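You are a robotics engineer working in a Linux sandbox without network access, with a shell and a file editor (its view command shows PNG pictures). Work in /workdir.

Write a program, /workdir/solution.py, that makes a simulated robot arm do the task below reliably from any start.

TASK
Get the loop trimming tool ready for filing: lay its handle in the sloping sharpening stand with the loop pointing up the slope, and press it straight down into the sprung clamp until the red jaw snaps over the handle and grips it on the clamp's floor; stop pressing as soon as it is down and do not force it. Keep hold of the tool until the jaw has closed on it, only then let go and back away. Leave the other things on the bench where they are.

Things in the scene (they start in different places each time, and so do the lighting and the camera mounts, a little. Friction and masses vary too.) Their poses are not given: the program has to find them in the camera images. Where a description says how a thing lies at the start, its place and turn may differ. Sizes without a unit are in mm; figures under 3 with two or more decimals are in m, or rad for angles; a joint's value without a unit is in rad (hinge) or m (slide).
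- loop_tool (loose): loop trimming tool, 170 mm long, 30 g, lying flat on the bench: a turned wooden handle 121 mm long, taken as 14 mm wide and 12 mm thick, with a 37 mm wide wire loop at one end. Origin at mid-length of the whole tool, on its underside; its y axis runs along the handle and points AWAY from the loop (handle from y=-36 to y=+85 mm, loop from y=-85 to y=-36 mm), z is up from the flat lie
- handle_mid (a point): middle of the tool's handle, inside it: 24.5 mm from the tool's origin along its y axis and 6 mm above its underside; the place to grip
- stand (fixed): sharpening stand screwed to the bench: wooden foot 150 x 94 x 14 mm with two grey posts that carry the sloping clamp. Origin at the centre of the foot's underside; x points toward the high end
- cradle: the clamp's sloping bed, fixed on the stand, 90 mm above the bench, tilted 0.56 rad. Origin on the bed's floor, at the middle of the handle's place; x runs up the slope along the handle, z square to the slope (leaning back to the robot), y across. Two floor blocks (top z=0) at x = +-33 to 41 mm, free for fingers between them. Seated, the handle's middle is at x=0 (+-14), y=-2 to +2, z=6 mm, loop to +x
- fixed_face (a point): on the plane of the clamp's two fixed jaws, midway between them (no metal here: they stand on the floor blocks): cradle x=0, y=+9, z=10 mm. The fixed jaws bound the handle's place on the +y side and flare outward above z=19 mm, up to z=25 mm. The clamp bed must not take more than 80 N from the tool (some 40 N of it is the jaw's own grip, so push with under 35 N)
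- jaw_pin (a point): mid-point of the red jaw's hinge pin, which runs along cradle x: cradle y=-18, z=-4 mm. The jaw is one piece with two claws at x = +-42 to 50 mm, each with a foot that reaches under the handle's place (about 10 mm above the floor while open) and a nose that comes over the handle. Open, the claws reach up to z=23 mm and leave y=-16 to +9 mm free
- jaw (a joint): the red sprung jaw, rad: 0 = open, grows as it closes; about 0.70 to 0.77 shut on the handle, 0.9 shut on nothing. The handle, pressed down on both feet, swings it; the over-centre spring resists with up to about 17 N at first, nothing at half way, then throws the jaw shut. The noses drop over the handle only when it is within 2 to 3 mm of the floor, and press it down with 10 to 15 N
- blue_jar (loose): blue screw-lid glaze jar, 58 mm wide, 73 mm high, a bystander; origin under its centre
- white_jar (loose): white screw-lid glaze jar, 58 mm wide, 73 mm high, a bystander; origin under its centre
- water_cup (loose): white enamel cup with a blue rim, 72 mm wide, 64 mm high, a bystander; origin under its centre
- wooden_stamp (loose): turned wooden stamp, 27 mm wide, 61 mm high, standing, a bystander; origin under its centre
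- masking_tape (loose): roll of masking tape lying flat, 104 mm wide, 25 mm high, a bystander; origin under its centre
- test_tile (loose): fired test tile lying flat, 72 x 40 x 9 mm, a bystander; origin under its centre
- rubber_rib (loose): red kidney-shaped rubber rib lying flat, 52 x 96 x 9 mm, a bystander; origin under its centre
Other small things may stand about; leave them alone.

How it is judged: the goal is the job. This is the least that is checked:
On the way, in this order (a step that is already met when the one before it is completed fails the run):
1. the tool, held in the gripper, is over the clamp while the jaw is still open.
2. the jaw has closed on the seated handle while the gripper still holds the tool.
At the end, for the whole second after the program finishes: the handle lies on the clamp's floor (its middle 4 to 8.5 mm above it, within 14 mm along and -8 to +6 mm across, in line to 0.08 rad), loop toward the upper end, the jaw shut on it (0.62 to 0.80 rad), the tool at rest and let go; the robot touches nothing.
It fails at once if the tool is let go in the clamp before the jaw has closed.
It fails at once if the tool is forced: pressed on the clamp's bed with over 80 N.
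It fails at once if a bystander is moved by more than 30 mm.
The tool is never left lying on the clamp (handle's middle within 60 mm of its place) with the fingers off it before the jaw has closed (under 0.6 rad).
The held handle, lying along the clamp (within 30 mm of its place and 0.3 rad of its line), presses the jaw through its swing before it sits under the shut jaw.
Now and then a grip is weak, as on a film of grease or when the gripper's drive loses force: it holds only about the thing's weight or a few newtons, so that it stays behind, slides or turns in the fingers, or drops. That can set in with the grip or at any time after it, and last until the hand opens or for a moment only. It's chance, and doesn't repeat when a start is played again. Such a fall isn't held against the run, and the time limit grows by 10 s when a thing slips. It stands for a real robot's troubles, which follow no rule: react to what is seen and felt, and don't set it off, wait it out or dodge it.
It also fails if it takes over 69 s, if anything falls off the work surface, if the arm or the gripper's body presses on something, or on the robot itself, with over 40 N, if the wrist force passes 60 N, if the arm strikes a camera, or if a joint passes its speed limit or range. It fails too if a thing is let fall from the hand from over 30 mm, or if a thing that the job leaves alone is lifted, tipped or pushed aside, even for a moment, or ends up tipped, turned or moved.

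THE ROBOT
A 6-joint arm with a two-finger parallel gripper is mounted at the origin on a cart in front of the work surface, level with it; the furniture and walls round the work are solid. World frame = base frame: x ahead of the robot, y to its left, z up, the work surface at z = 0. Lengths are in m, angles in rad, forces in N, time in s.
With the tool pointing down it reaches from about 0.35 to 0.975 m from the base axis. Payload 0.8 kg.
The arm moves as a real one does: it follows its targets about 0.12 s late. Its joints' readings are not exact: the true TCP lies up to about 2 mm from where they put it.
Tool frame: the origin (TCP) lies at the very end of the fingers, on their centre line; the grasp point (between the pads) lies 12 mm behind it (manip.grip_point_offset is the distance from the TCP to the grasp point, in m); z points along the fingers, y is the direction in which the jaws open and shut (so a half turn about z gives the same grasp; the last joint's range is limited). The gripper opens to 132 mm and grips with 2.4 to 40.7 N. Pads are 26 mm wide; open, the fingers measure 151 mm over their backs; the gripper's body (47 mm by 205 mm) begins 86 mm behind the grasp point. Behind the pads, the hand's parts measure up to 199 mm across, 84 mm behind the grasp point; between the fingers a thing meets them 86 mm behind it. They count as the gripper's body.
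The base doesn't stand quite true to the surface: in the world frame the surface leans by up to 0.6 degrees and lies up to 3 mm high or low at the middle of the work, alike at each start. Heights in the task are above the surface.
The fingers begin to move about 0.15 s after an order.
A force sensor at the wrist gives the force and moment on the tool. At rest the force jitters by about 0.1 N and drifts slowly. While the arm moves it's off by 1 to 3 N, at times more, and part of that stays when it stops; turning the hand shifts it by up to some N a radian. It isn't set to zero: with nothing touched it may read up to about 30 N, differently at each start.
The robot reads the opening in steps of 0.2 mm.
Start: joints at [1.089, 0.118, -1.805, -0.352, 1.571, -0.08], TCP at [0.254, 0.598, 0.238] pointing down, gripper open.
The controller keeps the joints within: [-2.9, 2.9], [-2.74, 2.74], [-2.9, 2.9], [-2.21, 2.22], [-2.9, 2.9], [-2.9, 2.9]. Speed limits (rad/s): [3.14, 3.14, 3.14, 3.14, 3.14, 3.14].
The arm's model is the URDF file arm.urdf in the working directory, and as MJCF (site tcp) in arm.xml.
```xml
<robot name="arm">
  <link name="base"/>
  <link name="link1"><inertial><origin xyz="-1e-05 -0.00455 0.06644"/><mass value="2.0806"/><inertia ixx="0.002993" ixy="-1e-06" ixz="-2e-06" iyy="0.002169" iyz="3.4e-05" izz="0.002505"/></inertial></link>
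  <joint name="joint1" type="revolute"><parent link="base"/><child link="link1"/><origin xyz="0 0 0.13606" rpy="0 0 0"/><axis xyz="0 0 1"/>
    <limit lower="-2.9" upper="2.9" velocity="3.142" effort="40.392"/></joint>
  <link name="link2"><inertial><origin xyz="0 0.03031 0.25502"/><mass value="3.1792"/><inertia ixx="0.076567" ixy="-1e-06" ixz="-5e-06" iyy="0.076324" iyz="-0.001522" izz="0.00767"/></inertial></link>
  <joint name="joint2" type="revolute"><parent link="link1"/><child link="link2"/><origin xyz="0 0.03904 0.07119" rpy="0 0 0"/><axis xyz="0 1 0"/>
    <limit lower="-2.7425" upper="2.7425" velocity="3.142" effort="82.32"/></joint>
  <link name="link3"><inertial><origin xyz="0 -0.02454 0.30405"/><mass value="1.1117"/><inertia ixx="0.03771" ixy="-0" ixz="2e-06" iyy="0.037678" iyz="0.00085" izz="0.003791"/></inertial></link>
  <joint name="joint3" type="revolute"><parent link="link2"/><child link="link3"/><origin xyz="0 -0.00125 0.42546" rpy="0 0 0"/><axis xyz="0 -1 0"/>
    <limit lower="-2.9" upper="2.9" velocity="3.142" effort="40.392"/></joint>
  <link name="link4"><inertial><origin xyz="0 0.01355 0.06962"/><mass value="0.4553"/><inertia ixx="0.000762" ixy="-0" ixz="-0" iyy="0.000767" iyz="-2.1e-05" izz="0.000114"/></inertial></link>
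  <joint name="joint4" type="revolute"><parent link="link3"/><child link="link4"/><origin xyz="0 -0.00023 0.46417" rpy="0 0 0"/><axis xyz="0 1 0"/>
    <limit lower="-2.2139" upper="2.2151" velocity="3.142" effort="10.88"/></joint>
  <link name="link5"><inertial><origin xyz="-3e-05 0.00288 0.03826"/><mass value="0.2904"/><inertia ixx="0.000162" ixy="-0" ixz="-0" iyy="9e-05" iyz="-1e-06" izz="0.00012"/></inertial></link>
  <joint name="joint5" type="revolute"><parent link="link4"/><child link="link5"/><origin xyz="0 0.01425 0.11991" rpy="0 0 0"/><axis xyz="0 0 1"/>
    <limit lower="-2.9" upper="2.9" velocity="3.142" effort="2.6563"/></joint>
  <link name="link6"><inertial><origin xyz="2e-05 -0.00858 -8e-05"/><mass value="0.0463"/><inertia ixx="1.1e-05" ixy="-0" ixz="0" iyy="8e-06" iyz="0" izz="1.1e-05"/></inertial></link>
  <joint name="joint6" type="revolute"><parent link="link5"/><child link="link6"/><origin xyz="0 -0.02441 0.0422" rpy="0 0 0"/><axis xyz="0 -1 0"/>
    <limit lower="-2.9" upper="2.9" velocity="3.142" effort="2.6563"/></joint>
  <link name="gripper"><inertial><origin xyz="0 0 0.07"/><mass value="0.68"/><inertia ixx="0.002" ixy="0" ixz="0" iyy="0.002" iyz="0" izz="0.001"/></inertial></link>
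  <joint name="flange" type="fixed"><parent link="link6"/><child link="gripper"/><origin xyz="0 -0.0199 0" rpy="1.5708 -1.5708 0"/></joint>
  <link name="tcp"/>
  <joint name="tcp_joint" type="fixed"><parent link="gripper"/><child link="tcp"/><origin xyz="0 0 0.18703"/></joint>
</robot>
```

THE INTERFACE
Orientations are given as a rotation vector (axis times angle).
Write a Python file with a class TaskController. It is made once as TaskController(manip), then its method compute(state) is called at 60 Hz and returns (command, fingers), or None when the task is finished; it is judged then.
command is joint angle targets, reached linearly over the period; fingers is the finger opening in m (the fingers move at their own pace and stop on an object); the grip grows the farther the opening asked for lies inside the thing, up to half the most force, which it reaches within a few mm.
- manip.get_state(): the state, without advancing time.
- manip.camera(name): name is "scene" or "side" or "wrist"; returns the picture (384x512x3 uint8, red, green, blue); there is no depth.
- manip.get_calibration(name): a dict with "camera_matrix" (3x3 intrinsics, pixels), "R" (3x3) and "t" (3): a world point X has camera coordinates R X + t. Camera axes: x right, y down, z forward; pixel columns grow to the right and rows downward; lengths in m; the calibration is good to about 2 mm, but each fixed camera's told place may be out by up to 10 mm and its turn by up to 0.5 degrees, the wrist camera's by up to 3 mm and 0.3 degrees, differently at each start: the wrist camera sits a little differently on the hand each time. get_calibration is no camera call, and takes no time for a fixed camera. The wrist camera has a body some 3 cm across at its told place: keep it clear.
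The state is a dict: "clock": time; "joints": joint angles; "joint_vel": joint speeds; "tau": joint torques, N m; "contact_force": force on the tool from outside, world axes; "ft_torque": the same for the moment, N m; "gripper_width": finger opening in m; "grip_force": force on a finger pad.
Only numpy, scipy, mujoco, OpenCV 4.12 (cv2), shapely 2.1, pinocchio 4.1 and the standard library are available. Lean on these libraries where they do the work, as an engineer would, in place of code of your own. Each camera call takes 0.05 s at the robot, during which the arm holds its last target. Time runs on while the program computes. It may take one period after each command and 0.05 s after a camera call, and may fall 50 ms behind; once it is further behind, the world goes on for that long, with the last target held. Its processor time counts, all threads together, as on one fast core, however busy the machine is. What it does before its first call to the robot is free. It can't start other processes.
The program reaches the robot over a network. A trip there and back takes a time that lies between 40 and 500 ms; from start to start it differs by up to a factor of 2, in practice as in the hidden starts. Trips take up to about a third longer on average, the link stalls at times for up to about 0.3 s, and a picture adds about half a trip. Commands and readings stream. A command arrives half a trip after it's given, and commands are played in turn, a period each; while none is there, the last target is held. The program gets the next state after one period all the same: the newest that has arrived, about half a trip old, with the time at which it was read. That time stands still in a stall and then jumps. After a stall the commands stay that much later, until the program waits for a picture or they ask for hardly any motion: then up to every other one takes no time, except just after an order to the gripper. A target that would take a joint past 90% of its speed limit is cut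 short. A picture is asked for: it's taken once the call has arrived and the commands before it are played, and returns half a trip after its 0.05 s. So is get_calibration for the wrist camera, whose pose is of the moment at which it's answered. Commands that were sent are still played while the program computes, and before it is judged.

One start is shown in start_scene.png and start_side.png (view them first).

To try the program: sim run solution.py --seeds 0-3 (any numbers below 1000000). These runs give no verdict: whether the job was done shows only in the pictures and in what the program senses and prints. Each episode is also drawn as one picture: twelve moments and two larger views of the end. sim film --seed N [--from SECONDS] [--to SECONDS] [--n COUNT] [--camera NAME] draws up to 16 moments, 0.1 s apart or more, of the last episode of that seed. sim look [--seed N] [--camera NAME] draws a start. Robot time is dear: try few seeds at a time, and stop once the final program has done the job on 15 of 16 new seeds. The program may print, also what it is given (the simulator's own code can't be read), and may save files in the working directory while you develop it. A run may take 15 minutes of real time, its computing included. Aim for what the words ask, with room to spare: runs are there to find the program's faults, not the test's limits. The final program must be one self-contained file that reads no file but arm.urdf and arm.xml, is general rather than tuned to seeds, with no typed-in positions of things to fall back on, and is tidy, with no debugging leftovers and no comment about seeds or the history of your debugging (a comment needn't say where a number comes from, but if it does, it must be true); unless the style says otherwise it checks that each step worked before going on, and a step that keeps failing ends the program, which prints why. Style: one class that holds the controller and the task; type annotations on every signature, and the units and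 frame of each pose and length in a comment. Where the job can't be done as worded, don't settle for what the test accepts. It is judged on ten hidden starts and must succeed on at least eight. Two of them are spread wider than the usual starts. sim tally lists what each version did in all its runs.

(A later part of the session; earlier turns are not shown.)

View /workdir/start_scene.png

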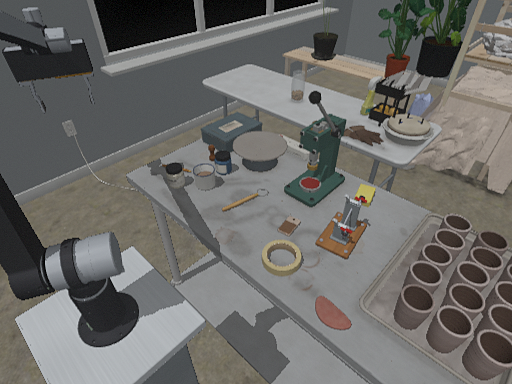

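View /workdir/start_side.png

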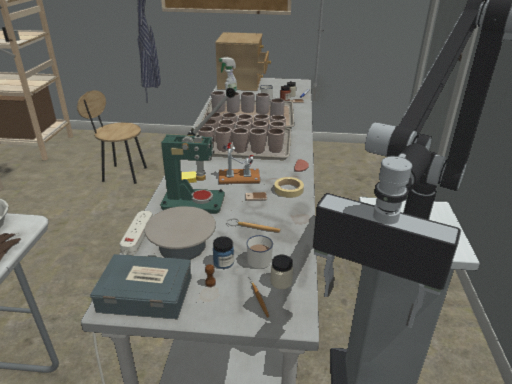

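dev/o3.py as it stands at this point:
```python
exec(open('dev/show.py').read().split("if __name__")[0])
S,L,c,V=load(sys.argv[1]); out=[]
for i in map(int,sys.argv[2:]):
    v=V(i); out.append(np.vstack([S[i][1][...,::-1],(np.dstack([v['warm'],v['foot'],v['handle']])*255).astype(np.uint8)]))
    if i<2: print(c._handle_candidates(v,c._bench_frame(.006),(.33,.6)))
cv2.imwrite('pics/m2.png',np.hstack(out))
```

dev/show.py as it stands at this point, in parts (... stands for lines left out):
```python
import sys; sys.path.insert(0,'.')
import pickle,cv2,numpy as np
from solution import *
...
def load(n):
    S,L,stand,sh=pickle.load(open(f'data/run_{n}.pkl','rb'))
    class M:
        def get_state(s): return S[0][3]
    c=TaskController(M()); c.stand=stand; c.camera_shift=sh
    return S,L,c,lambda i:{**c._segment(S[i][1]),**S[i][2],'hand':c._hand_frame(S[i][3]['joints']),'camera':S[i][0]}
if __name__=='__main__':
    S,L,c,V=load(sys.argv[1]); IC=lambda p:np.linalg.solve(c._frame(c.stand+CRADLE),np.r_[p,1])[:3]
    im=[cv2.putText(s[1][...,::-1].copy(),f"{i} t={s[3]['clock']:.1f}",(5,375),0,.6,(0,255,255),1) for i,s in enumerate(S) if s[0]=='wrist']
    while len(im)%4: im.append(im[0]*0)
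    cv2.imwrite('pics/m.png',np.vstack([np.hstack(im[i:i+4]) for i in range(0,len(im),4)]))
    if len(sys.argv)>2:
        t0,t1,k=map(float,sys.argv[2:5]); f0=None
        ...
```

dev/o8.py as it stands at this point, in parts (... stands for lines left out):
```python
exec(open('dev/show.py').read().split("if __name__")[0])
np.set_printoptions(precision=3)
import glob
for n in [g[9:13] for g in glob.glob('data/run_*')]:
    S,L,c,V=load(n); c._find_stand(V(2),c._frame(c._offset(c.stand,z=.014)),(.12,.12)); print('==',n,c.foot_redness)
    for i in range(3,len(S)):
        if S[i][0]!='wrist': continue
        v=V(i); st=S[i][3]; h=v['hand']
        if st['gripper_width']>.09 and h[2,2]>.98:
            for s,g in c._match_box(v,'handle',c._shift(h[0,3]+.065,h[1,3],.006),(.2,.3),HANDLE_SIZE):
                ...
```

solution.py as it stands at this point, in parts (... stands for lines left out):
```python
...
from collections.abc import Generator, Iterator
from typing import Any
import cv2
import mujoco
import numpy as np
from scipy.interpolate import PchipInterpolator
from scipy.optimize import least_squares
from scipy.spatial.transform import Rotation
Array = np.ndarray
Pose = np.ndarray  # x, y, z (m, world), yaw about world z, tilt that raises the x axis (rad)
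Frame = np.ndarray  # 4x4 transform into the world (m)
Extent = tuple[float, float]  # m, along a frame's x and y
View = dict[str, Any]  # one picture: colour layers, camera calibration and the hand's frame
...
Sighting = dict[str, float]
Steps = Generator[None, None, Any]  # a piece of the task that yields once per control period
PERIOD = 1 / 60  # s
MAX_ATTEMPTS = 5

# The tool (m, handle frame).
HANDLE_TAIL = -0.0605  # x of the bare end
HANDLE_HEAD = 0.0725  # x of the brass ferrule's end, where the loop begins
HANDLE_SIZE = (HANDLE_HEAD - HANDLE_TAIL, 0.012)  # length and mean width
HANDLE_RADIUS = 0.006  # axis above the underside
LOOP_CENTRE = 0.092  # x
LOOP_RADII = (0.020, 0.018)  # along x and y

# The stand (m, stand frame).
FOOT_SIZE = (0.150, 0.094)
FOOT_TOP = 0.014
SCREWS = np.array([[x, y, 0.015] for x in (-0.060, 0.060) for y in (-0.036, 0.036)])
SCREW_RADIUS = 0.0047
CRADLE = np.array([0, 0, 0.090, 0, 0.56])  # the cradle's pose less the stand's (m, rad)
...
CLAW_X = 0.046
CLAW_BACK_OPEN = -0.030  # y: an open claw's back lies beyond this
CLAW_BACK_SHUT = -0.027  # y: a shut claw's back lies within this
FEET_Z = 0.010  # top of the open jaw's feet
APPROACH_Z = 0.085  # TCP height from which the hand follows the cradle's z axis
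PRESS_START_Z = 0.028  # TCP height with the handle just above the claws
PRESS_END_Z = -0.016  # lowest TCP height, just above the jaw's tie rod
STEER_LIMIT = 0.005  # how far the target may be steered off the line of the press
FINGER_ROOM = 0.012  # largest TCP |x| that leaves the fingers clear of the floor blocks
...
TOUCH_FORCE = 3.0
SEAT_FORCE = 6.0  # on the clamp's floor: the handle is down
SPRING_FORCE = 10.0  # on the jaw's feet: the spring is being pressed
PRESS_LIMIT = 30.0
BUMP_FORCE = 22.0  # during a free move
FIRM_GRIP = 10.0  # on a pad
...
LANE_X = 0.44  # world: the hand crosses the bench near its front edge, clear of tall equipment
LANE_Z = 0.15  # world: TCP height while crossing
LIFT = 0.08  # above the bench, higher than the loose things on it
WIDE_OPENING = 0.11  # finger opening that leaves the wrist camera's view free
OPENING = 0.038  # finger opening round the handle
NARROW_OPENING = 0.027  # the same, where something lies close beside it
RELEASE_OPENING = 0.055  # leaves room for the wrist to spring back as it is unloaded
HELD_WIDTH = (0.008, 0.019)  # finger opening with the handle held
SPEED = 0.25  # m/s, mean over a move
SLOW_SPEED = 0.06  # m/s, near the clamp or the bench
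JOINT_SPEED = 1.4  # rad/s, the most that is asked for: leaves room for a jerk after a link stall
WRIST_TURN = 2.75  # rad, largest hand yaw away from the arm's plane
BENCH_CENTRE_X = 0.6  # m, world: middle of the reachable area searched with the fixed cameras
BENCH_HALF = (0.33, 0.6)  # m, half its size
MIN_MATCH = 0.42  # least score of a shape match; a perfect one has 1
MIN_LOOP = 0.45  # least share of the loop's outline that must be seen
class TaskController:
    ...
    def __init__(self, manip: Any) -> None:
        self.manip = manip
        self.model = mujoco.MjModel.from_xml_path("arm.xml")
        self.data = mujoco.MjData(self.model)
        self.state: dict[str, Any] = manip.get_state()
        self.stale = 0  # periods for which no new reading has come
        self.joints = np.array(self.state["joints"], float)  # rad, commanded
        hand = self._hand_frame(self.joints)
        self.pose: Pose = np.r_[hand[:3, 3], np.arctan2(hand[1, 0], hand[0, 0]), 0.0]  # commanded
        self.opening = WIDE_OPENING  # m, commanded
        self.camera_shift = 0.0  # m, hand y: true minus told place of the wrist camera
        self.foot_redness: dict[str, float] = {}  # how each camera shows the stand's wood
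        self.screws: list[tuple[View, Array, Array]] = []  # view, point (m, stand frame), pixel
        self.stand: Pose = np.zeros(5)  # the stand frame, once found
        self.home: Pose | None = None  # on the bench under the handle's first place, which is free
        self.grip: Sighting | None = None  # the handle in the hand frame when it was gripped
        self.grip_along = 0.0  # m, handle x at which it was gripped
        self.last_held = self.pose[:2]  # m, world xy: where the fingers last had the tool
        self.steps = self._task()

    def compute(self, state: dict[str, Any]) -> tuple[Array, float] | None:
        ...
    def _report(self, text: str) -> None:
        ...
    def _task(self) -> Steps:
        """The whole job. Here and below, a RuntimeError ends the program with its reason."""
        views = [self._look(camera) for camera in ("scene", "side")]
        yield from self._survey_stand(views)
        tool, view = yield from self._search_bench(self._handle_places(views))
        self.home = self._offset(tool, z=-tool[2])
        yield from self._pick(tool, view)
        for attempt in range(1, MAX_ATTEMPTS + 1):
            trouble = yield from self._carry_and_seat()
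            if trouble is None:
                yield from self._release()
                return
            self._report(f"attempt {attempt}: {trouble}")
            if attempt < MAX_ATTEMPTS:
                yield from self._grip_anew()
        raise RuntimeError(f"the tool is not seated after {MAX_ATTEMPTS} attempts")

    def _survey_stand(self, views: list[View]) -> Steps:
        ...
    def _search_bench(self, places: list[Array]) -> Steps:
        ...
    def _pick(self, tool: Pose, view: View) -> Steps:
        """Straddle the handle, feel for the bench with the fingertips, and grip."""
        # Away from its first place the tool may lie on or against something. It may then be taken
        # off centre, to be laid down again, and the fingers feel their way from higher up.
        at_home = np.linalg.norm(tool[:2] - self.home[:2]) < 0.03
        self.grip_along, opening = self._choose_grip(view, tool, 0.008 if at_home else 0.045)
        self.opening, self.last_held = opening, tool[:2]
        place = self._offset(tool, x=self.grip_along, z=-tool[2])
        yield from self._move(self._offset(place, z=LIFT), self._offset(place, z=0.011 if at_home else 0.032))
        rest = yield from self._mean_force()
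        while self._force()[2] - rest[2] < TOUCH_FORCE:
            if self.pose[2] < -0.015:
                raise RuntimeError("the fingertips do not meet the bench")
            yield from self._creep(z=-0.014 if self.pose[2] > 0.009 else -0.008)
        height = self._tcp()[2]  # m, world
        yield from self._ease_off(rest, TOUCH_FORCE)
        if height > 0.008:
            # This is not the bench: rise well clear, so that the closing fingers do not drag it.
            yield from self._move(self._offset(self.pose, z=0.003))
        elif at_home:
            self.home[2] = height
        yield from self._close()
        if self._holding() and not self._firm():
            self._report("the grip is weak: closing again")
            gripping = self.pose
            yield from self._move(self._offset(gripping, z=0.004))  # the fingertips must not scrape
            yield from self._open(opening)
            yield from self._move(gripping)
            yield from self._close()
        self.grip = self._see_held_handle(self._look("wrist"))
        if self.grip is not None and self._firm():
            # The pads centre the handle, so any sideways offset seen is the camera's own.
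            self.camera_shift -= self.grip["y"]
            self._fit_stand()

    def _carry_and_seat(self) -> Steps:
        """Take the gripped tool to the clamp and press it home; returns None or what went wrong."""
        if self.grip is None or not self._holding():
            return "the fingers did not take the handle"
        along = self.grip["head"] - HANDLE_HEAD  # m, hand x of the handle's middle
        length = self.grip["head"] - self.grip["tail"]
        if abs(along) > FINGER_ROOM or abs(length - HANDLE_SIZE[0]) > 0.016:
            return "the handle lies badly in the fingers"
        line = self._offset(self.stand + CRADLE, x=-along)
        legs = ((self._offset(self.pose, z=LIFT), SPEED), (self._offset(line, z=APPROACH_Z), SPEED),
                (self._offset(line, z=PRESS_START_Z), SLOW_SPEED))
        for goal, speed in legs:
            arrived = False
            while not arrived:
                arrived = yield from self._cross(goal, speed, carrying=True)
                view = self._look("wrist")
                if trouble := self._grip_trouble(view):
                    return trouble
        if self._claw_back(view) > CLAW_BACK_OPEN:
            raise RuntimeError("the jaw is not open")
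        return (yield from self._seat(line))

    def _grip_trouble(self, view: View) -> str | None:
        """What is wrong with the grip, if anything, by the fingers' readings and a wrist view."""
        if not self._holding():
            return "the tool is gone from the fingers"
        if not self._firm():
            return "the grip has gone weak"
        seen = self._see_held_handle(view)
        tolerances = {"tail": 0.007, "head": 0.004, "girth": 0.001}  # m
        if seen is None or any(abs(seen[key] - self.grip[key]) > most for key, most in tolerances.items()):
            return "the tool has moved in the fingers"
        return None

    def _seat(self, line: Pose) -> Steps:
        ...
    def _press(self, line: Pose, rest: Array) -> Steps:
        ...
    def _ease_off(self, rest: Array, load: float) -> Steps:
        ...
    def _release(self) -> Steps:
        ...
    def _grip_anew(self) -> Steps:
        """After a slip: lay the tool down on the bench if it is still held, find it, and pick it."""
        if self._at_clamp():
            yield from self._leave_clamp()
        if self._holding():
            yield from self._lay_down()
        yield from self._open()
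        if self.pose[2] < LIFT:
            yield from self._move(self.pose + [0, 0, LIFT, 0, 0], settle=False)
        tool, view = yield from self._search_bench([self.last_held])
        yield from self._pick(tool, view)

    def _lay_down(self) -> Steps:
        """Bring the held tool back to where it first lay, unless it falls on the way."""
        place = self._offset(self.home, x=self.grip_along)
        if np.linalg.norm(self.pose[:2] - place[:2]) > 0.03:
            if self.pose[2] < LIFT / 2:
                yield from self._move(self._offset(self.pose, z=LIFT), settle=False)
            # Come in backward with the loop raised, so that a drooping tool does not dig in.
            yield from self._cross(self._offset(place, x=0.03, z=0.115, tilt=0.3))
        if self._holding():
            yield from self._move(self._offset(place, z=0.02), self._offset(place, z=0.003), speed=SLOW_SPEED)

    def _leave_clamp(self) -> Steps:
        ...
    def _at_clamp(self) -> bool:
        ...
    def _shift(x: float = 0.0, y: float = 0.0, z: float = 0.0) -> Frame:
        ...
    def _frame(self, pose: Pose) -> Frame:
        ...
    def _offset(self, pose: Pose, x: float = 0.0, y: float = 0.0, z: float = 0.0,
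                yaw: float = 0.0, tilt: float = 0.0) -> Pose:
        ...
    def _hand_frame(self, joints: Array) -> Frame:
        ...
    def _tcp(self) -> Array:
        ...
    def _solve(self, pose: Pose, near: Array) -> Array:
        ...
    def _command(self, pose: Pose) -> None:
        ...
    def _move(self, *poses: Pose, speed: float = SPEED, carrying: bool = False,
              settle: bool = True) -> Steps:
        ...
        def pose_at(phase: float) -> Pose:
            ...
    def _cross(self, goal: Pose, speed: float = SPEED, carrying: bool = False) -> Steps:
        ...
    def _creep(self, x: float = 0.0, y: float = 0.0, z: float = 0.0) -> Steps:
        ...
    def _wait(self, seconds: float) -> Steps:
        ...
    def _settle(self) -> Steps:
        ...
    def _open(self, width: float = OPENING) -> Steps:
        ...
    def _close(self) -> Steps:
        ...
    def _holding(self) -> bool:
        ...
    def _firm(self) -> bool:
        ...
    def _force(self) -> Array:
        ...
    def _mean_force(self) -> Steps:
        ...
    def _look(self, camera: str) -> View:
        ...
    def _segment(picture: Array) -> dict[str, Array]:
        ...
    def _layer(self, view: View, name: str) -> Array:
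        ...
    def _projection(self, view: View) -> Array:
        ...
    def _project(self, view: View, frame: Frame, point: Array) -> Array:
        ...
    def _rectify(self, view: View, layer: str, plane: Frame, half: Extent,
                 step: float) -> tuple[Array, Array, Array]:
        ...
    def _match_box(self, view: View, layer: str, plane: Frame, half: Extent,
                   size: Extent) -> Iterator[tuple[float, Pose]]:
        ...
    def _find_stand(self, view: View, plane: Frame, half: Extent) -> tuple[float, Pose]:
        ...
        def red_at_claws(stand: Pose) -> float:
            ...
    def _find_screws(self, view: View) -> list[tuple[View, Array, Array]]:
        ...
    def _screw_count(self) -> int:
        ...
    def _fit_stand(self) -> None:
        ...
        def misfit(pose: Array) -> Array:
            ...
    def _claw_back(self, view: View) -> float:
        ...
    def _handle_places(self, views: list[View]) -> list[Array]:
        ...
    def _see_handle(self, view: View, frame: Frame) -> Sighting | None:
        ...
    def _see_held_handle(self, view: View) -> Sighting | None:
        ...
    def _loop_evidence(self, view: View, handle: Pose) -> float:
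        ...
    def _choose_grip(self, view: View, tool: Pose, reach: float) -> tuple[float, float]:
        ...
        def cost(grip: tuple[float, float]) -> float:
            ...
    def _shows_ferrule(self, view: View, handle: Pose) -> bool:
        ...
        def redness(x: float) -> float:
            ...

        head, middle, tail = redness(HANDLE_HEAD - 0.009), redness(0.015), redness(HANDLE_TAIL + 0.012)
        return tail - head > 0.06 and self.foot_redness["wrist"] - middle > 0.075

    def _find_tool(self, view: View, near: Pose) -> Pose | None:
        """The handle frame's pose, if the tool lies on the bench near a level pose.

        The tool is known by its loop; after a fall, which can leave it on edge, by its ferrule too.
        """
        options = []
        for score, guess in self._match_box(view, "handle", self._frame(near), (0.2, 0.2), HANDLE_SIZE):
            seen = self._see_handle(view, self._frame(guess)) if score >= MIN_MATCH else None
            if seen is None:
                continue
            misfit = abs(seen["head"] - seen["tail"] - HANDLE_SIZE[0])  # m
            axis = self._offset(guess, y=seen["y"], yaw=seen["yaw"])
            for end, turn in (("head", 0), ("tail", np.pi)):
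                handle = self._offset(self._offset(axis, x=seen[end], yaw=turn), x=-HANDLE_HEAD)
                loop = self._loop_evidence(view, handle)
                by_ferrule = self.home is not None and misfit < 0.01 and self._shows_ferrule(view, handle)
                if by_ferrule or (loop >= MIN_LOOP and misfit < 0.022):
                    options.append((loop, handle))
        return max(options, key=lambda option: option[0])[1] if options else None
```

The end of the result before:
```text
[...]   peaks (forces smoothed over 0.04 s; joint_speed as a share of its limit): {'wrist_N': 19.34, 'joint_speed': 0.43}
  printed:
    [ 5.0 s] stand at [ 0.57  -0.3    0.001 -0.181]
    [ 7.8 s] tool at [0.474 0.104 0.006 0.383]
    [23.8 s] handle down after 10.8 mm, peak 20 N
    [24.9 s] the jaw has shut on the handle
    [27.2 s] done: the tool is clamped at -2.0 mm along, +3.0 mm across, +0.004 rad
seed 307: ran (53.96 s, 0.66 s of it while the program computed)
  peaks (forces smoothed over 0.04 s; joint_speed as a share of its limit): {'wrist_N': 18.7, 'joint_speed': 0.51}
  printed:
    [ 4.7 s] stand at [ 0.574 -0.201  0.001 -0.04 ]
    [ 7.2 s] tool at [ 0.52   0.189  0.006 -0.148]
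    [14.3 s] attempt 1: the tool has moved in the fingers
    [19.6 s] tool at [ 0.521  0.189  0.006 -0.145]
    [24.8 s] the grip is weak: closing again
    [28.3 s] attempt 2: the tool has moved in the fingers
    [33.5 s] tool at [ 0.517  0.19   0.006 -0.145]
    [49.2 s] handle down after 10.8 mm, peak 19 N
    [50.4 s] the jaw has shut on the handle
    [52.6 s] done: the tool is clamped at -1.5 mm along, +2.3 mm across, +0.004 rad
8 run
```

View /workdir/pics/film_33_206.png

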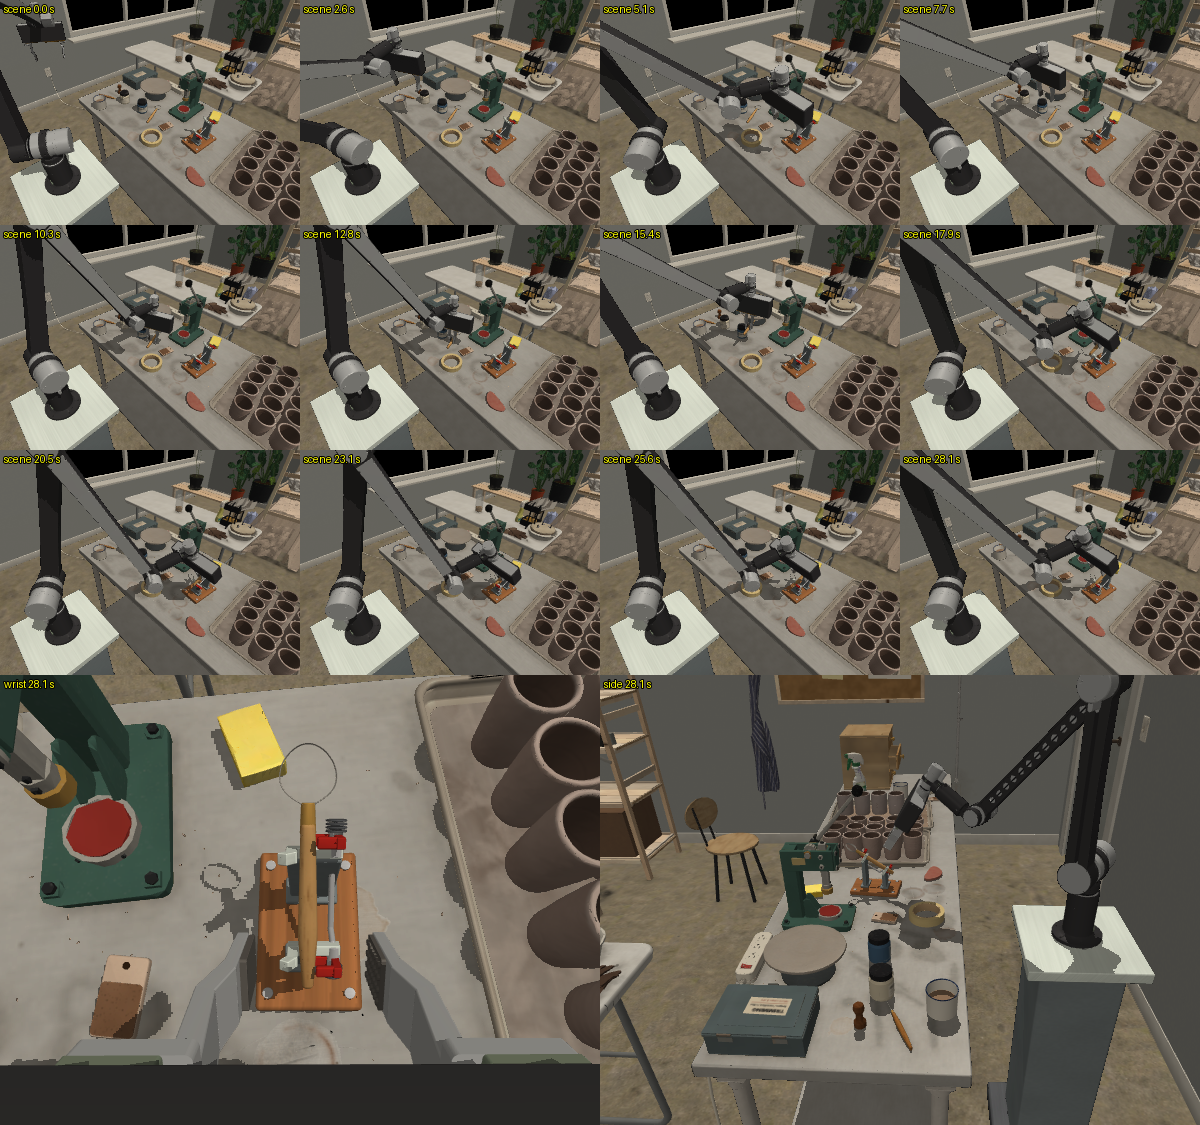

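```bash
cd /workdir; a=$(sim film --seed 307 --from 12.4 --to 14.5 --n 8 --camera wrist | awk '{print $2}'); b=$(sim film --seed 307 --from 26.4 --to 28.5 --n 8 --camera wrist| awk '{print $2}'); python -c "
import cv2;a=cv2.imread('$a');b=cv2.imread('$b');cv2.imwrite('pics/m.png',cv2.resize(cv2.vconcat([a,b]),None,fx=1.6,fy=1.6,interpolation=2))"
```

View /workdir/pics/m.png

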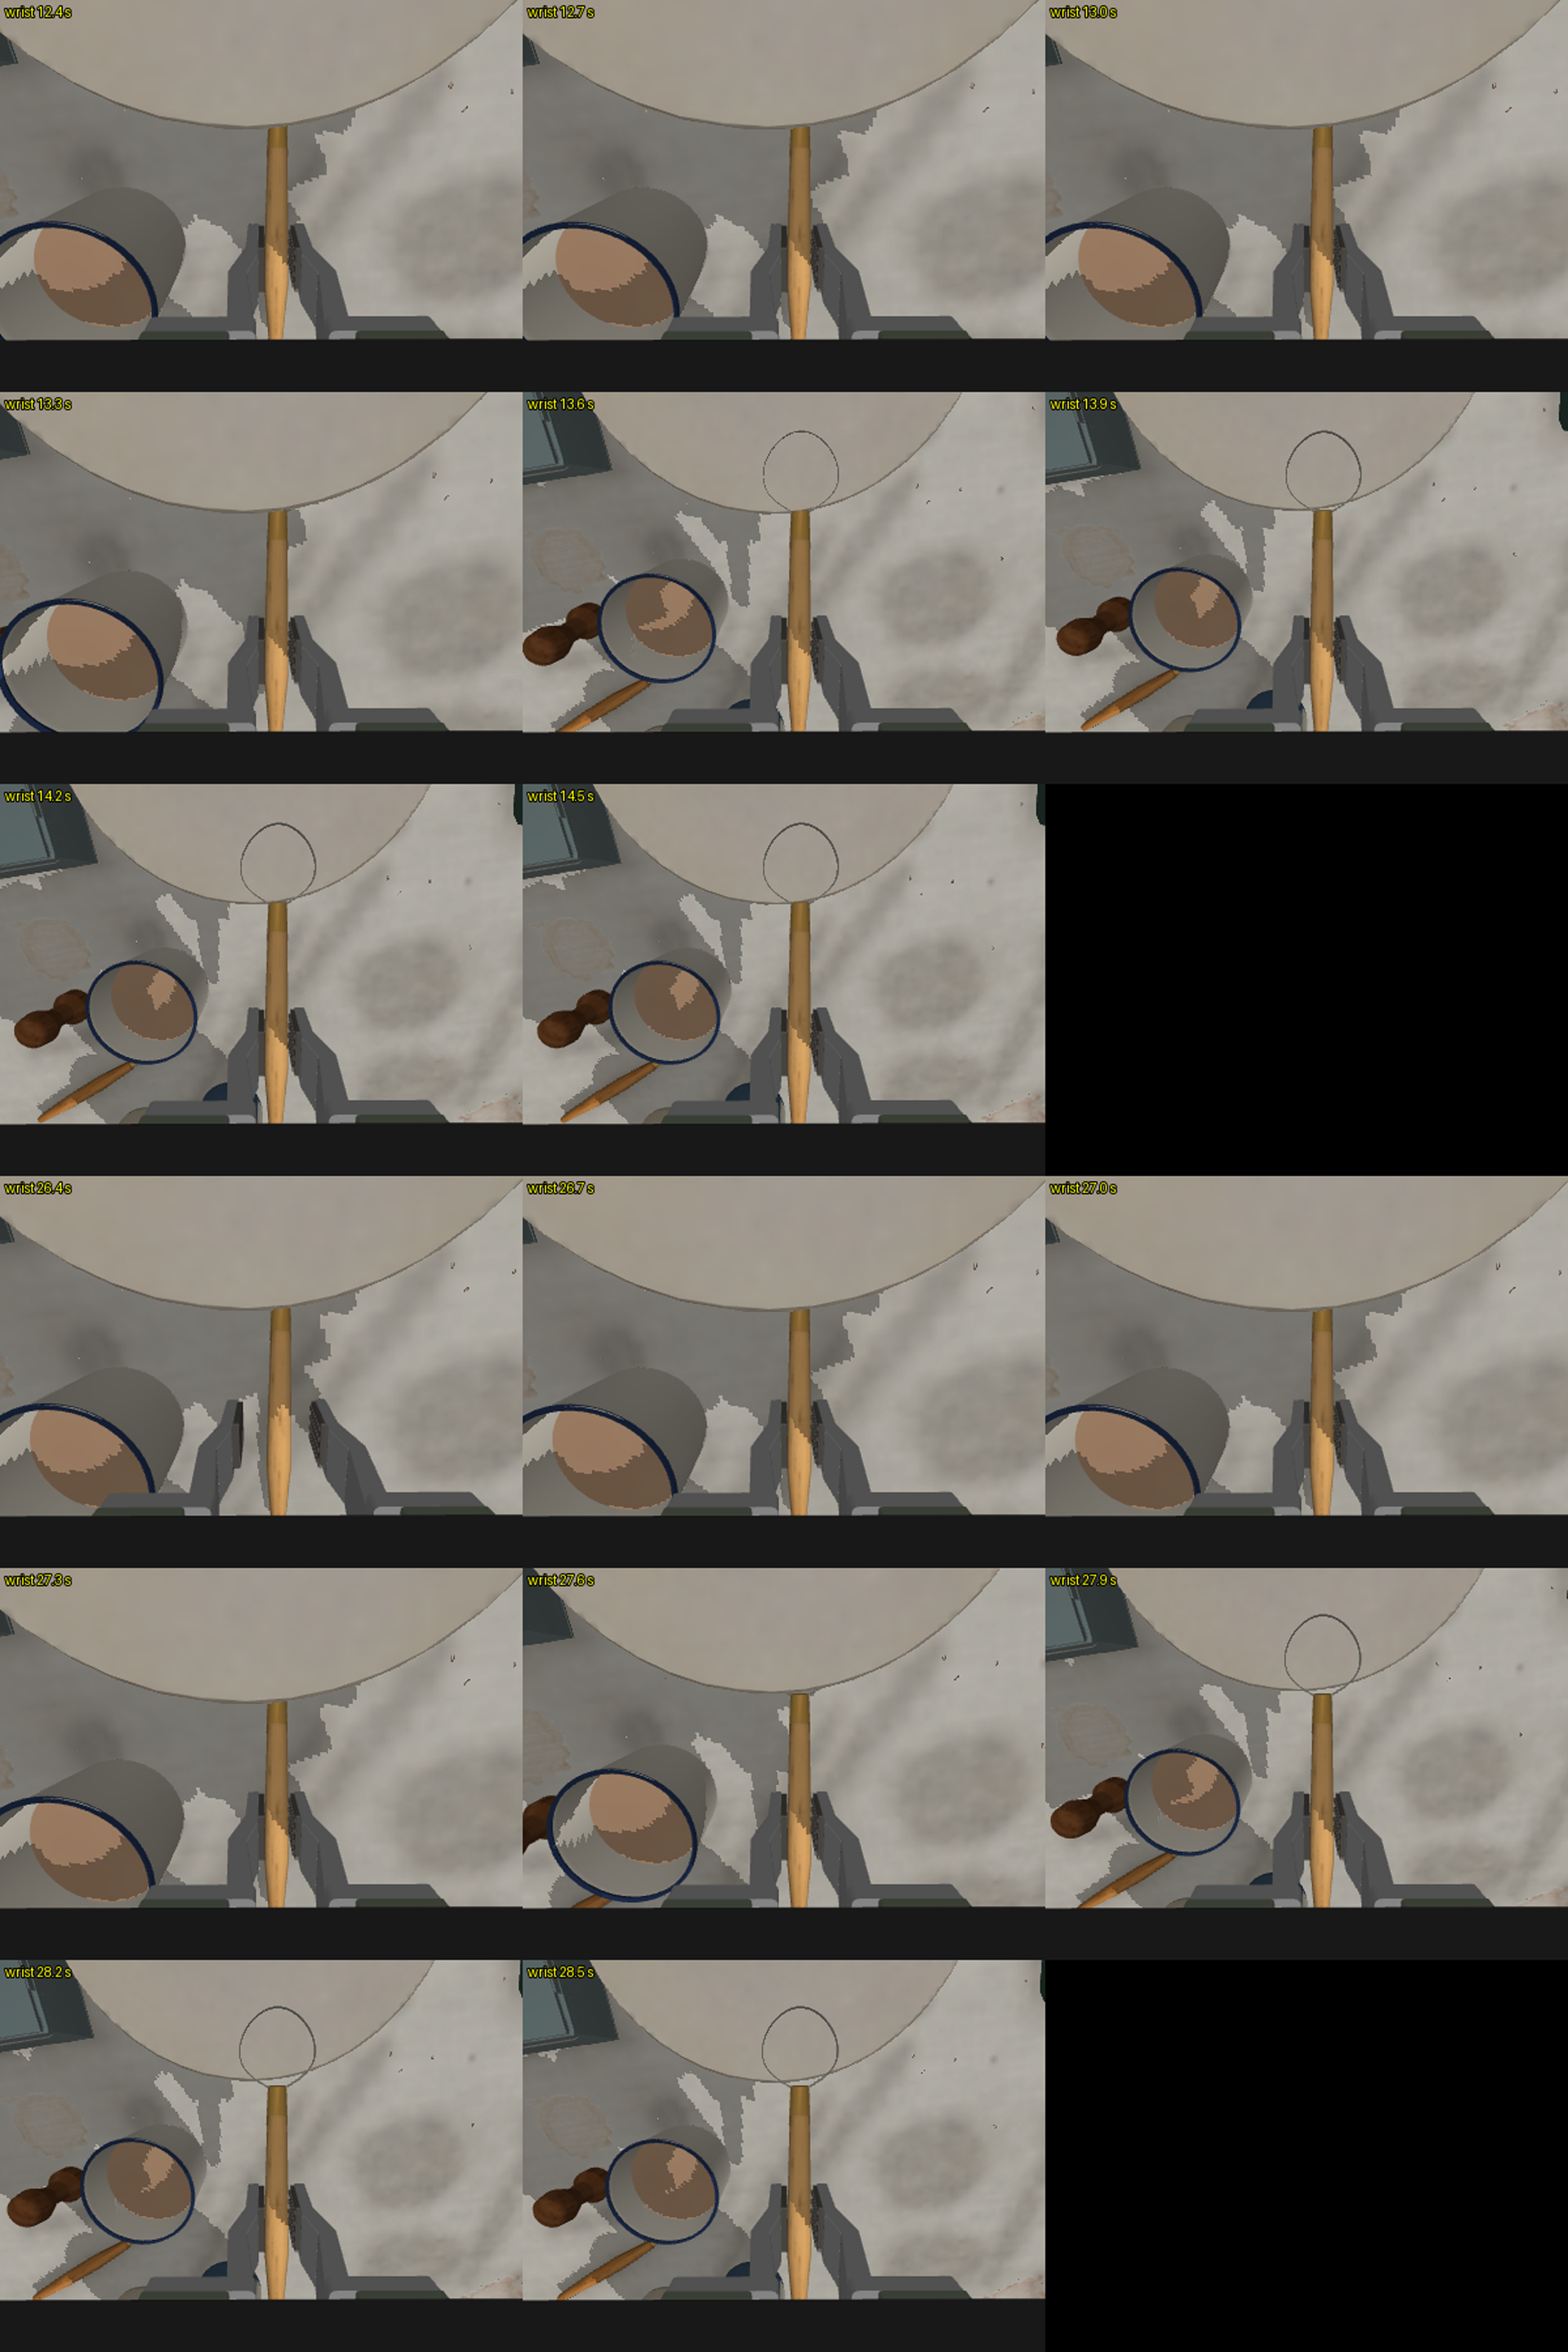

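```bash
cd /workdir; python - <<'E'
exec(open('dev/ed.py').read())
a=s.index('        self.grip = self._see_held_handle(self._look("wrist"))'); b=s.index("        if self._claw_back(view) > CLAW_BACK_OPEN:\n            raise RuntimeError(\"the jaw is not open")
s=s[:a]+'''        if at_home and self._firm():
            yield from self._draw_free(self._offset(self.pose, x=-self.grip_along, z=HANDLE_RADIUS))

    def _draw_free(self, handle: Pose) -> Steps:
        """If something overhangs the gripped tool's loop, draw the tool back from under it."""
        hidden = 1 - self._loop_evidence(self._look("wrist"), handle)
        if hidden > 0.15:
            self._report("the loop is covered: drawing the tool back")
            back = 0.015 + 0.04 * hidden  # m
            self.home = self._offset(self.home, x=-back)
            yield from self._move(self._offset(self.pose, z=0.008), self._offset(self.pose, x=-back, z=0.03),
                                  speed=SLOW_SPEED, settle=False)

    def _carry_and_seat(self) -> Steps:
        """Take the gripped tool to the clamp and press it home; returns None or what went wrong."""
        if not self._holding():
            return "the fingers did not take the handle"
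        self.grip = None
        trouble, view = yield from self._carry(np.r_[self.pose[:2], LIFT, self.pose[3:]], SPEED)
        if trouble:
            return trouble
        self.grip = self._see_held_handle(view)
        # The pads centre the handle, so any sideways offset seen is the camera's own.
        self.camera_shift -= self.grip["y"]
        self._fit_stand()
        line = self._offset(self.stand + CRADLE, x=HANDLE_HEAD - self.grip["head"])
        for height, speed in ((APPROACH_Z, SPEED), (PRESS_START_Z, SLOW_SPEED)):
            trouble, view = yield from self._carry(self._offset(line, z=height), speed)
            if trouble:
                return trouble
'''+s[b:]
a=s.index('    def _grip_trouble'); b=s.index("    def _seat")
s=s[:a]+'''    def _carry(self, goal: Pose, speed: float) -> Steps:
        """Carry the tool to a pose (speed in m/s); returns any grip trouble and the last wrist view."""
        while True:
            arrived = yield from self._cross(goal, speed, carrying=True)
            view = self._look("wrist")
            trouble = self._grip_trouble(view)
            if trouble or arrived:
                return trouble, view

    def _grip_trouble(self, view: View) -> str | None:
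        """What is wrong with the grip, if anything, by the fingers' readings and a wrist view."""
        if not self._holding():
            return "the tool is gone from the fingers"
        if not self._firm():
            return "the grip has gone weak"
        seen = self._see_held_handle(view)
        # A tool that droops or has slid toward the fingertips looks thinner at the head.
        if (seen is None or abs(seen["head"] - HANDLE_HEAD) > FINGER_ROOM
                or abs(seen["head"] - seen["tail"] - HANDLE_SIZE[0]) > 0.018
                or abs(seen["girth"] - FERRULE_WIDTH) > 0.0013):
            return "the handle lies badly in the fingers"
        tolerances = {"tail": 0.007, "head": 0.004, "girth": 0.001}  # m
        if self.grip and any(abs(seen[key] - self.grip[key]) > most for key, most in tolerances.items()):
            return "the tool has moved in the fingers"
        return None

'''+s[b:]
rep("LOOP_CENTRE =","FERRULE_WIDTH = 0.010\nLOOP_CENTRE =")
rep("in the hand frame when it was gripped","in the hand frame, once it is lifted")
rep("by_ferrule = self.home is not None and misfit","by_ferrule = misfit")
rep("The tool is known by its loop; after a fall, which can leave it on edge, by its ferrule too.","The tool is known by its loop or, where that is hidden or on edge, by its ferrule.")
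rep("  # on the bench under the handle's first place, which is free","  # a free place for the handle on the bench, where it first lay")
rep("self.home: Pose | None = None","self.home: Pose = np.zeros(5)")
rep("if self.pose[2] < LIFT:\n","if self.pose[2] < LIFT / 2:\n")
save()
E
python - <<'E'
exec(open('dev/show.py').read().split("if __name__")[0])
import glob
G=[]
for n in [g[9:13] for g in glob.glob('data/run_*')]:
    S,L,c,V=load(n); c._find_stand(V(2),c._frame(c._offset(c.stand,z=.014)),(.12,.12))
    for i in range(3,len(S)):
        if S[i][0]!='wrist': continue
        v=V(i); w=S[i][3]['gripper_width']
        if .01<w<.02:
            seen=c._see_held_handle(v)
            if v['hand'][2,3]>.05: G.append([seen[k]*1e3 for k in('girth','head')]+[(seen['head']-seen['tail'])*1e3])
            elif abs(seen['head']-.0725)<.01: print(n,i,'bench loop',c._loop_evidence(v,np.r_[(v['hand']@[0,0,.006,1])[:3],np.arctan2(v['hand'][1,0],v['hand'][0,0]),0]))
        if w>.09:
            for sc,g in c._match_box(v,'warm',c._shift(.44,.36,.006),(.05,.05),HANDLE_SIZE):
                if sc<.45: continue
                lay=c._layer; c._layer=lambda v,n:v['warm'] if n=='handle' else v[n]
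                seen=c._see_handle(v,c._frame(g)); c._layer=lay
                if seen:
                    ax=c._offset(g,y=seen['y'],yaw=seen['yaw']); mid=np.median(c._rectify(v,'redness',c._frame(ax),(.02,.002),.001)[0])
                    print('   NEEDLE',n,i,round(seen['head']-seen['tail'],3),round(c.foot_redness['wrist']-mid,3),c._find_tool(v,np.array([.44,.5,.006,0,0])))
                break
G=np.array(G); print(G.min(0),G.max(0),np.percentile(G,[5,95],axis=0))
E
```

```text
ba9b 4 bench loop 1.0
e0bf 4 bench loop 1.0
e0bf 8 bench loop 0.6
6a2f 4 bench loop 1.0
6a2f 8 bench loop 0.525
6a2f 11 bench loop 1.0
   NEEDLE 35df 4 0.116 0.044 None
35df 5 bench loop 1.0
35df 6 bench loop 1.0
   NEEDLE 34fd 3 0.072 0.054 None
34fd 4 bench loop 1.0
bfa8 4 bench loop 1.0
bfa8 9 bench loop 0.8
   NEEDLE 9fe2 3 0.116 0.044 None
9fe2 4 bench loop 0.3
   NEEDLE 9e33 3 0.158 0.064 None
9e33 4 bench loop 1.0
e451 4 bench loop 1.0
   NEEDLE e65c 3 0.126 0.049 None
e65c 4 bench loop 1.0
f53f 4 bench loop 1.0
f53f 5 bench loop 1.0
231d 4 bench loop 1.0
231d 5 bench loop 1.0
faf5 5 bench loop 1.0
d88b 4 bench loop 0.95
   NEEDLE 6e3b 3 0.122 0.092 None
6e3b 4 bench loop 1.0
   NEEDLE 6e3b 9 0.077 0.095 [ 0.5  0.4  0.  -1.1  0. ]
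6e3b 10 bench loop 1.0
2ce0 4 bench loop 1.0
   NEEDLE 2ce0 19 0.117 0.072 None
acb7 4 bench loop 0.85
acb7 8 bench loop 0.75
[ 8.6 27.  94. ] [ 10.5  79.5 138.5] [[  9.6  70.  130. ]
 [ 10.2  75.  138. ]]
```

```bash
cd /workdir; python - <<'E'
exec(open('dev/show.py').read().split("if __name__")[0])
import glob
out=[]
for n,i in (('9fe2',4),('acb7',4),('acb7',8),('bfa8',9),('6e3b',9),('6e3b',3),('9fe2',3),('2ce0',19)): out.append(load(n)[0][i][1][...,::-1])
cv2.imwrite('pics/m.png',np.vstack([np.hstack(out[:4]),np.hstack(out[4:])]))
for n in [g[9:13] for g in glob.glob('data/run_*')]:
    S,L,c,V=load(n); c._find_stand(V(2),c._frame(c._offset(c.stand,z=.014)),(.12,.12))
    for i in range(3,len(S)):
        if S[i][0]!='wrist' or S[i][3]['gripper_width']<.09: continue
        v=V(i)
        for sc,g in c._match_box(v,'handle',c._shift(.45,v['hand'][1,3],.006),(.2,.35),HANDLE_SIZE):
            seen=c._see_handle(v,c._frame(g)) if sc>.4 else None
            if not seen: continue
            ax=c._offset(g,y=seen['y'],yaw=seen['yaw']); o=[]
            for end,turn in(('head',0),('tail',np.pi)):
                h=c._offset(c._offset(ax,x=seen[end],yaw=turn),x=-HANDLE_HEAD); s2=c._see_handle(v,c._frame(h))
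                o.append((round(float(s2['girth'])*1e3,1) if s2 else None,c._loop_evidence(v,h),c._shows_ferrule(v,h)))
            print(n,i,'NEEDLE' if g[1]>.28 else 'tool  ',round(sc,2),round((seen['head']-seen['tail'])*1e3),o)
E
```

View /workdir/pics/m.png

```text
ba9b 3 tool   0.73 133 [(10.1, 1.0, True), (9.8, 0.05, False)]
e0bf 3 tool   0.85 134 [(10.0, 1.0, True), (9.4, 0.0, False)]
e0bf 7 tool   0.79 135 [(9.8, 0.35, True), (9.5, 0.275, False)]
6a2f 3 tool   0.77 134 [(9.8, 1.0, True), (9.3, 0.025, False)]
6a2f 7 tool   0.74 128 [(10.3, 0.55, False), (9.4, 0.0, False)]
6a2f 10 tool   0.82 134 [(9.9, 1.0, True), (9.4, 0.0, False)]
35df 4 tool   0.83 133 [(9.9, 0.775, True), (9.3, 0.025, False)]
34fd 3 tool   0.89 134 [(9.8, 1.0, True), (9.6, 0.05, False)]
bfa8 3 tool   0.78 134 [(9.7, 1.0, True), (9.6, 0.0, False)]
bfa8 8 tool   0.78 134 [(9.7, 1.0, True), (9.5, 0.0, False)]
9fe2 3 tool   0.8 134 [(9.5, 0.625, True), (9.2, 0.0, False)]
9e33 3 tool   0.79 134 [(9.9, 1.0, True), (9.6, 0.175, False)]
9e33 3 NEEDLE 0.57 112 [(6.1, 0.2, False), (6.8, 0.0, False)]
e451 3 tool   0.81 133 [(9.6, 1.0, True), (9.3, 0.025, False)]
e65c 3 tool   0.86 132 [(9.6, 1.0, True), (9.4, 0.0, False)]
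f53f 3 tool   0.74 134 [(9.8, 1.0, True), (9.5, 0.05, False)]
231d 3 tool   0.75 134 [(9.6, 1.0, True), (9.5, 0.1, False)]
faf5 3 tool   0.64 126 [(13.9, 0.825, True), (11.4, 0.025, False)]
faf5 4 tool   0.87 135 [(10.0, 1.0, True), (9.3, 0.1, False)]
d88b 3 tool   0.87 134 [(9.9, 1.0, True), (9.5, 0.0, False)]
6e3b 3 tool   0.86 134 [(9.8, 1.0, True), (9.2, 0.05, False)]
6e3b 3 NEEDLE 0.64 100 [(9.1, 0.375, False), (7.8, 0.0, True)]
6e3b 7 tool   0.82 135 [(9.7, 0.225, True), (9.6, 0.15, False)]
6e3b 9 tool   0.87 134 [(9.9, 1.0, True), (9.2, 0.0, False)]
6e3b 9 NEEDLE 0.54 77 [(10.3, 0.25, False), (10.9, 0.0, True)]
2ce0 3 tool   0.79 134 [(9.9, 0.975, True), (9.7, 0.0, False)]
2ce0 10 tool   0.73 132 [(11.0, 0.875, True), (10.1, 0.325, False)]
2ce0 12 tool   0.75 125 [(10.3, 0.475, False), (9.9, 0.15, False)]
2ce0 14 tool   0.69 124 [(10.7, 0.5, False), (9.6, 0.175, False)]
2ce0 16 tool   0.67 124 [(10.6, 0.375, False), (9.6, 0.075, False)]
2ce0 19 NEEDLE 0.59 116 [(6.2, 0.0, False), (6.5, 0.025, False)]
acb7 3 tool   0.81 134 [(9.5, 1.0, True), (9.6, 0.0, False)]
acb7 7 tool   0.78 134 [(9.7, 1.0, True), (9.4, 0.175, False)]
```

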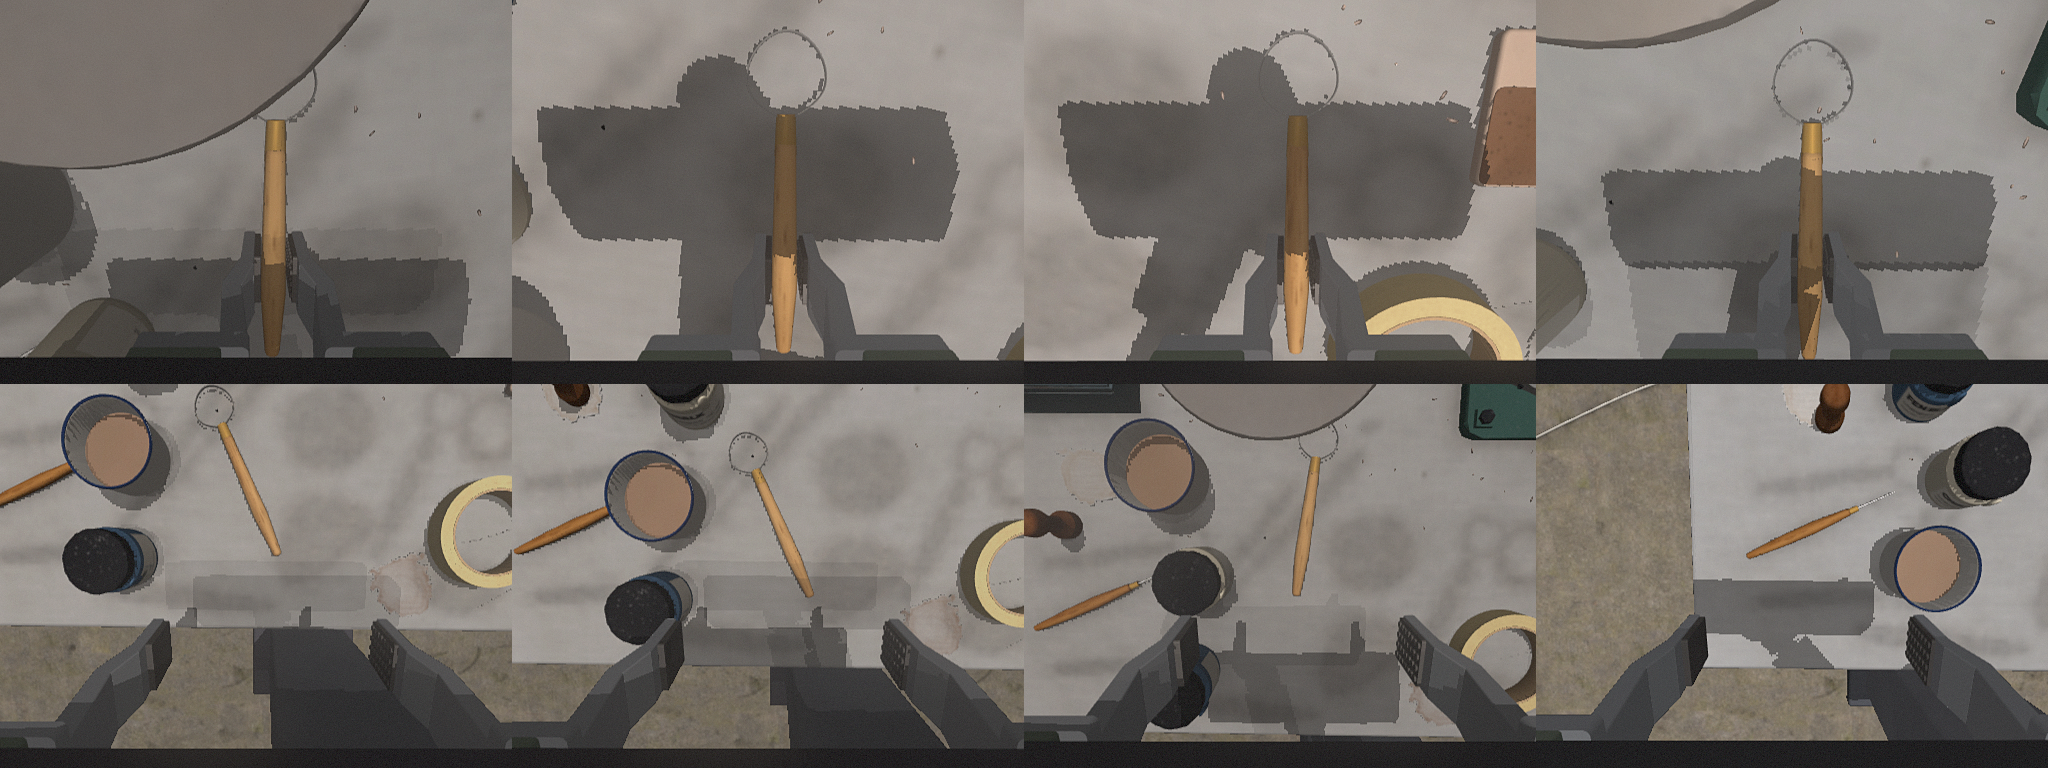

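```bash
cd /workdir; python - <<'E'
exec(open('dev/ed.py').read())
a=s.index("            if seen is None:\n                continue\n            misfit"); b=s.index("        return max(options")
s=s[:a]+'''            if seen is None or abs(seen["head"] - seen["tail"] - HANDLE_SIZE[0]) > 0.012:
                continue
            axis = self._offset(guess, y=seen["y"], yaw=seen["yaw"])
            for end, turn in (("head", 0), ("tail", np.pi)):
                handle = self._offset(self._offset(axis, x=seen[end], yaw=turn), x=-HANDLE_HEAD)
                this_way = self._see_handle(view, self._frame(handle))
                if this_way is None or this_way["girth"] < 0.85 * FERRULE_WIDTH:
                    continue
                loop = self._loop_evidence(view, handle)
                if loop >= MIN_LOOP or self._shows_ferrule(view, handle):
                    options.append((loop, handle))
'''+s[b:]
rep("The tool is known by its loop or, where that is hidden or on edge, by its ferrule.","It is known by its handle's size and by its loop or, with that out of sight, its ferrule.")
rep('''        if at_home and self._firm():
            yield from self._draw_free(self._offset(self.pose, x=-self.grip_along, z=HANDLE_RADIUS))
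''','')
rep('''    def _draw_free(self, handle: Pose) -> Steps:''','''    def _draw_free(self) -> Steps:''')
rep('''        hidden = 1 - self._loop_evidence(self._look("wrist"), handle)
        if hidden > 0.15:
''','''        handle = self._offset(self.pose, x=-self.grip_along, z=HANDLE_RADIUS)
        hidden = 1 - self._loop_evidence(self._look("wrist"), handle)
        if hidden > 0.25 and self._firm():
''')
rep('''        yield from self._pick(tool, view)
        for attempt''','''        yield from self._pick(tool, view)
        yield from self._draw_free()
        for attempt''')
save()
E
python - <<'E'
exec(open('dev/show.py').read().split("if __name__")[0])
import glob
np.set_printoptions(precision=2)
for n in [g[9:13] for g in glob.glob('data/run_*')]:
    S,L,c,V=load(n); c._find_stand(V(2),c._frame(c._offset(c.stand,z=.014)),(.12,.12)); o=[]
    for i in range(3,len(S)):
        if S[i][0]=='wrist' and S[i][3]['gripper_width']>.09:
            v=V(i); t=c._find_tool(v,np.array([v['hand'][0,3]+.065,v['hand'][1,3],.006,0,0])); o.append((i,None if t is None else t[[0,1,3]], c._find_tool(v,np.array([.44,.5,.006,0,0]))))
    print(n,o)
E
sim run solution.py --seeds 307 | grep -v drawn;  echo lay > dev/mode; sim run dev/faults.py --seeds 9
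```

```text
ba9b [(3, array([ 0.45,  0.03, -0.01]), None)]
e0bf [(3, array([ 0.42,  0.06, -0.13]), None), (7, None, None)]
6a2f [(3, array([0.42, 0.09, 0.14]), None), (7, array([ 0.44, -0.28, -0.01]), None), (10, array([0.43, 0.08, 0.14]), None)]
35df [(3, None, None), (4, array([0.44, 0.15, 0.18]), None)]
34fd [(3, array([ 0.51,  0.11, -0.32]), None)]
bfa8 [(3, array([0.51, 0.08, 0.25]), None), (8, array([0.52, 0.08, 0.25]), None)]
9fe2 [(3, array([ 0.52,  0.15, -0.13]), None)]
9e33 [(3, array([0.46, 0.15, 0.14]), None)]
e451 [(3, array([ 0.44,  0.04, -0.46]), None)]
e65c [(3, array([0.46, 0.11, 0.41]), None)]
f53f [(3, array([ 0.52,  0.09, -0.03]), None)]
231d [(3, array([ 0.44, -0.  , -0.15]), None)]
faf5 [(3, None, None), (4, array([0.46, 0.05, 0.12]), None)]
d88b [(3, array([ 0.46,  0.09, -0.34]), None), (11, None, None), (14, None, None), (15, None, None), (18, None, None)]
6e3b [(3, array([0.44, 0.15, 0.42]), None), (7, array([ 0.49, -0.21,  0.35]), None), (9, array([0.44, 0.15, 0.41]), array([0.46, 0.33, 0.01, 2.01, 0.  ]))]
2ce0 [(3, array([ 0.48,  0.11, -0.14]), None), (10, array([ 0.39, -0.14, -0.13]), None), (12, array([ 0.38, -0.16, -0.03]), None), (14, array([ 0.38, -0.16, -0.04]), None), (16, None, None), (19, None, None)]
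acb7 [(3, array([0.47, 0.09, 0.18]), None), (7, array([ 0.46, -0.03,  0.27]), None)]
seed 307: ran (28.75 s, 0.57 s of it while the program computed)
  peaks (forces smoothed over 0.04 s; joint_speed as a share of its limit): {'wrist_N': 18.58, 'joint_speed': 0.46}
  printed:
    [ 4.7 s] stand at [ 0.574 -0.201  0.001 -0.04 ]
    [ 7.2 s] tool at [ 0.521  0.189  0.006 -0.148]
    [12.7 s] the loop is covered: drawing the tool back
    [24.1 s] handle down after 10.9 mm, peak 19 N
    [25.2 s] the jaw has shut on the handle
    [27.4 s] done: the tool is clamped at -2.5 mm along, +2.4 mm across, +0.005 rad
1 run
seed 9: ran (47.82 s, 0.65 s of it while the program computed)
  peaks (forces smoothed over 0.04 s; joint_speed as a share of its limit): {'wrist_N': 18.66, 'joint_speed': 0.45}
  printed:
    [ 4.5 s] stand at [ 0.478 -0.211  0.001 -0.017]
    [ 6.8 s] tool at [ 0.523  0.143  0.006 -0.135]
    [11.5 s] the loop is covered: drawing the tool back
    [18.5 s] attempt 1: forced
    [28.1 s] tool at [ 0.475  0.15   0.006 -0.133]
    [43.2 s] handle down after 10.8 mm, peak 19 N
    [44.2 s] the jaw has shut on the handle
    [46.4 s] done: the tool is clamped at -1.5 mm along, +2.6 mm across, +0.003 rad
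    data/run_9fe2.pkl
seed 9 drawn, picture: /workdir/pics/film_43_9.png
1 run
```

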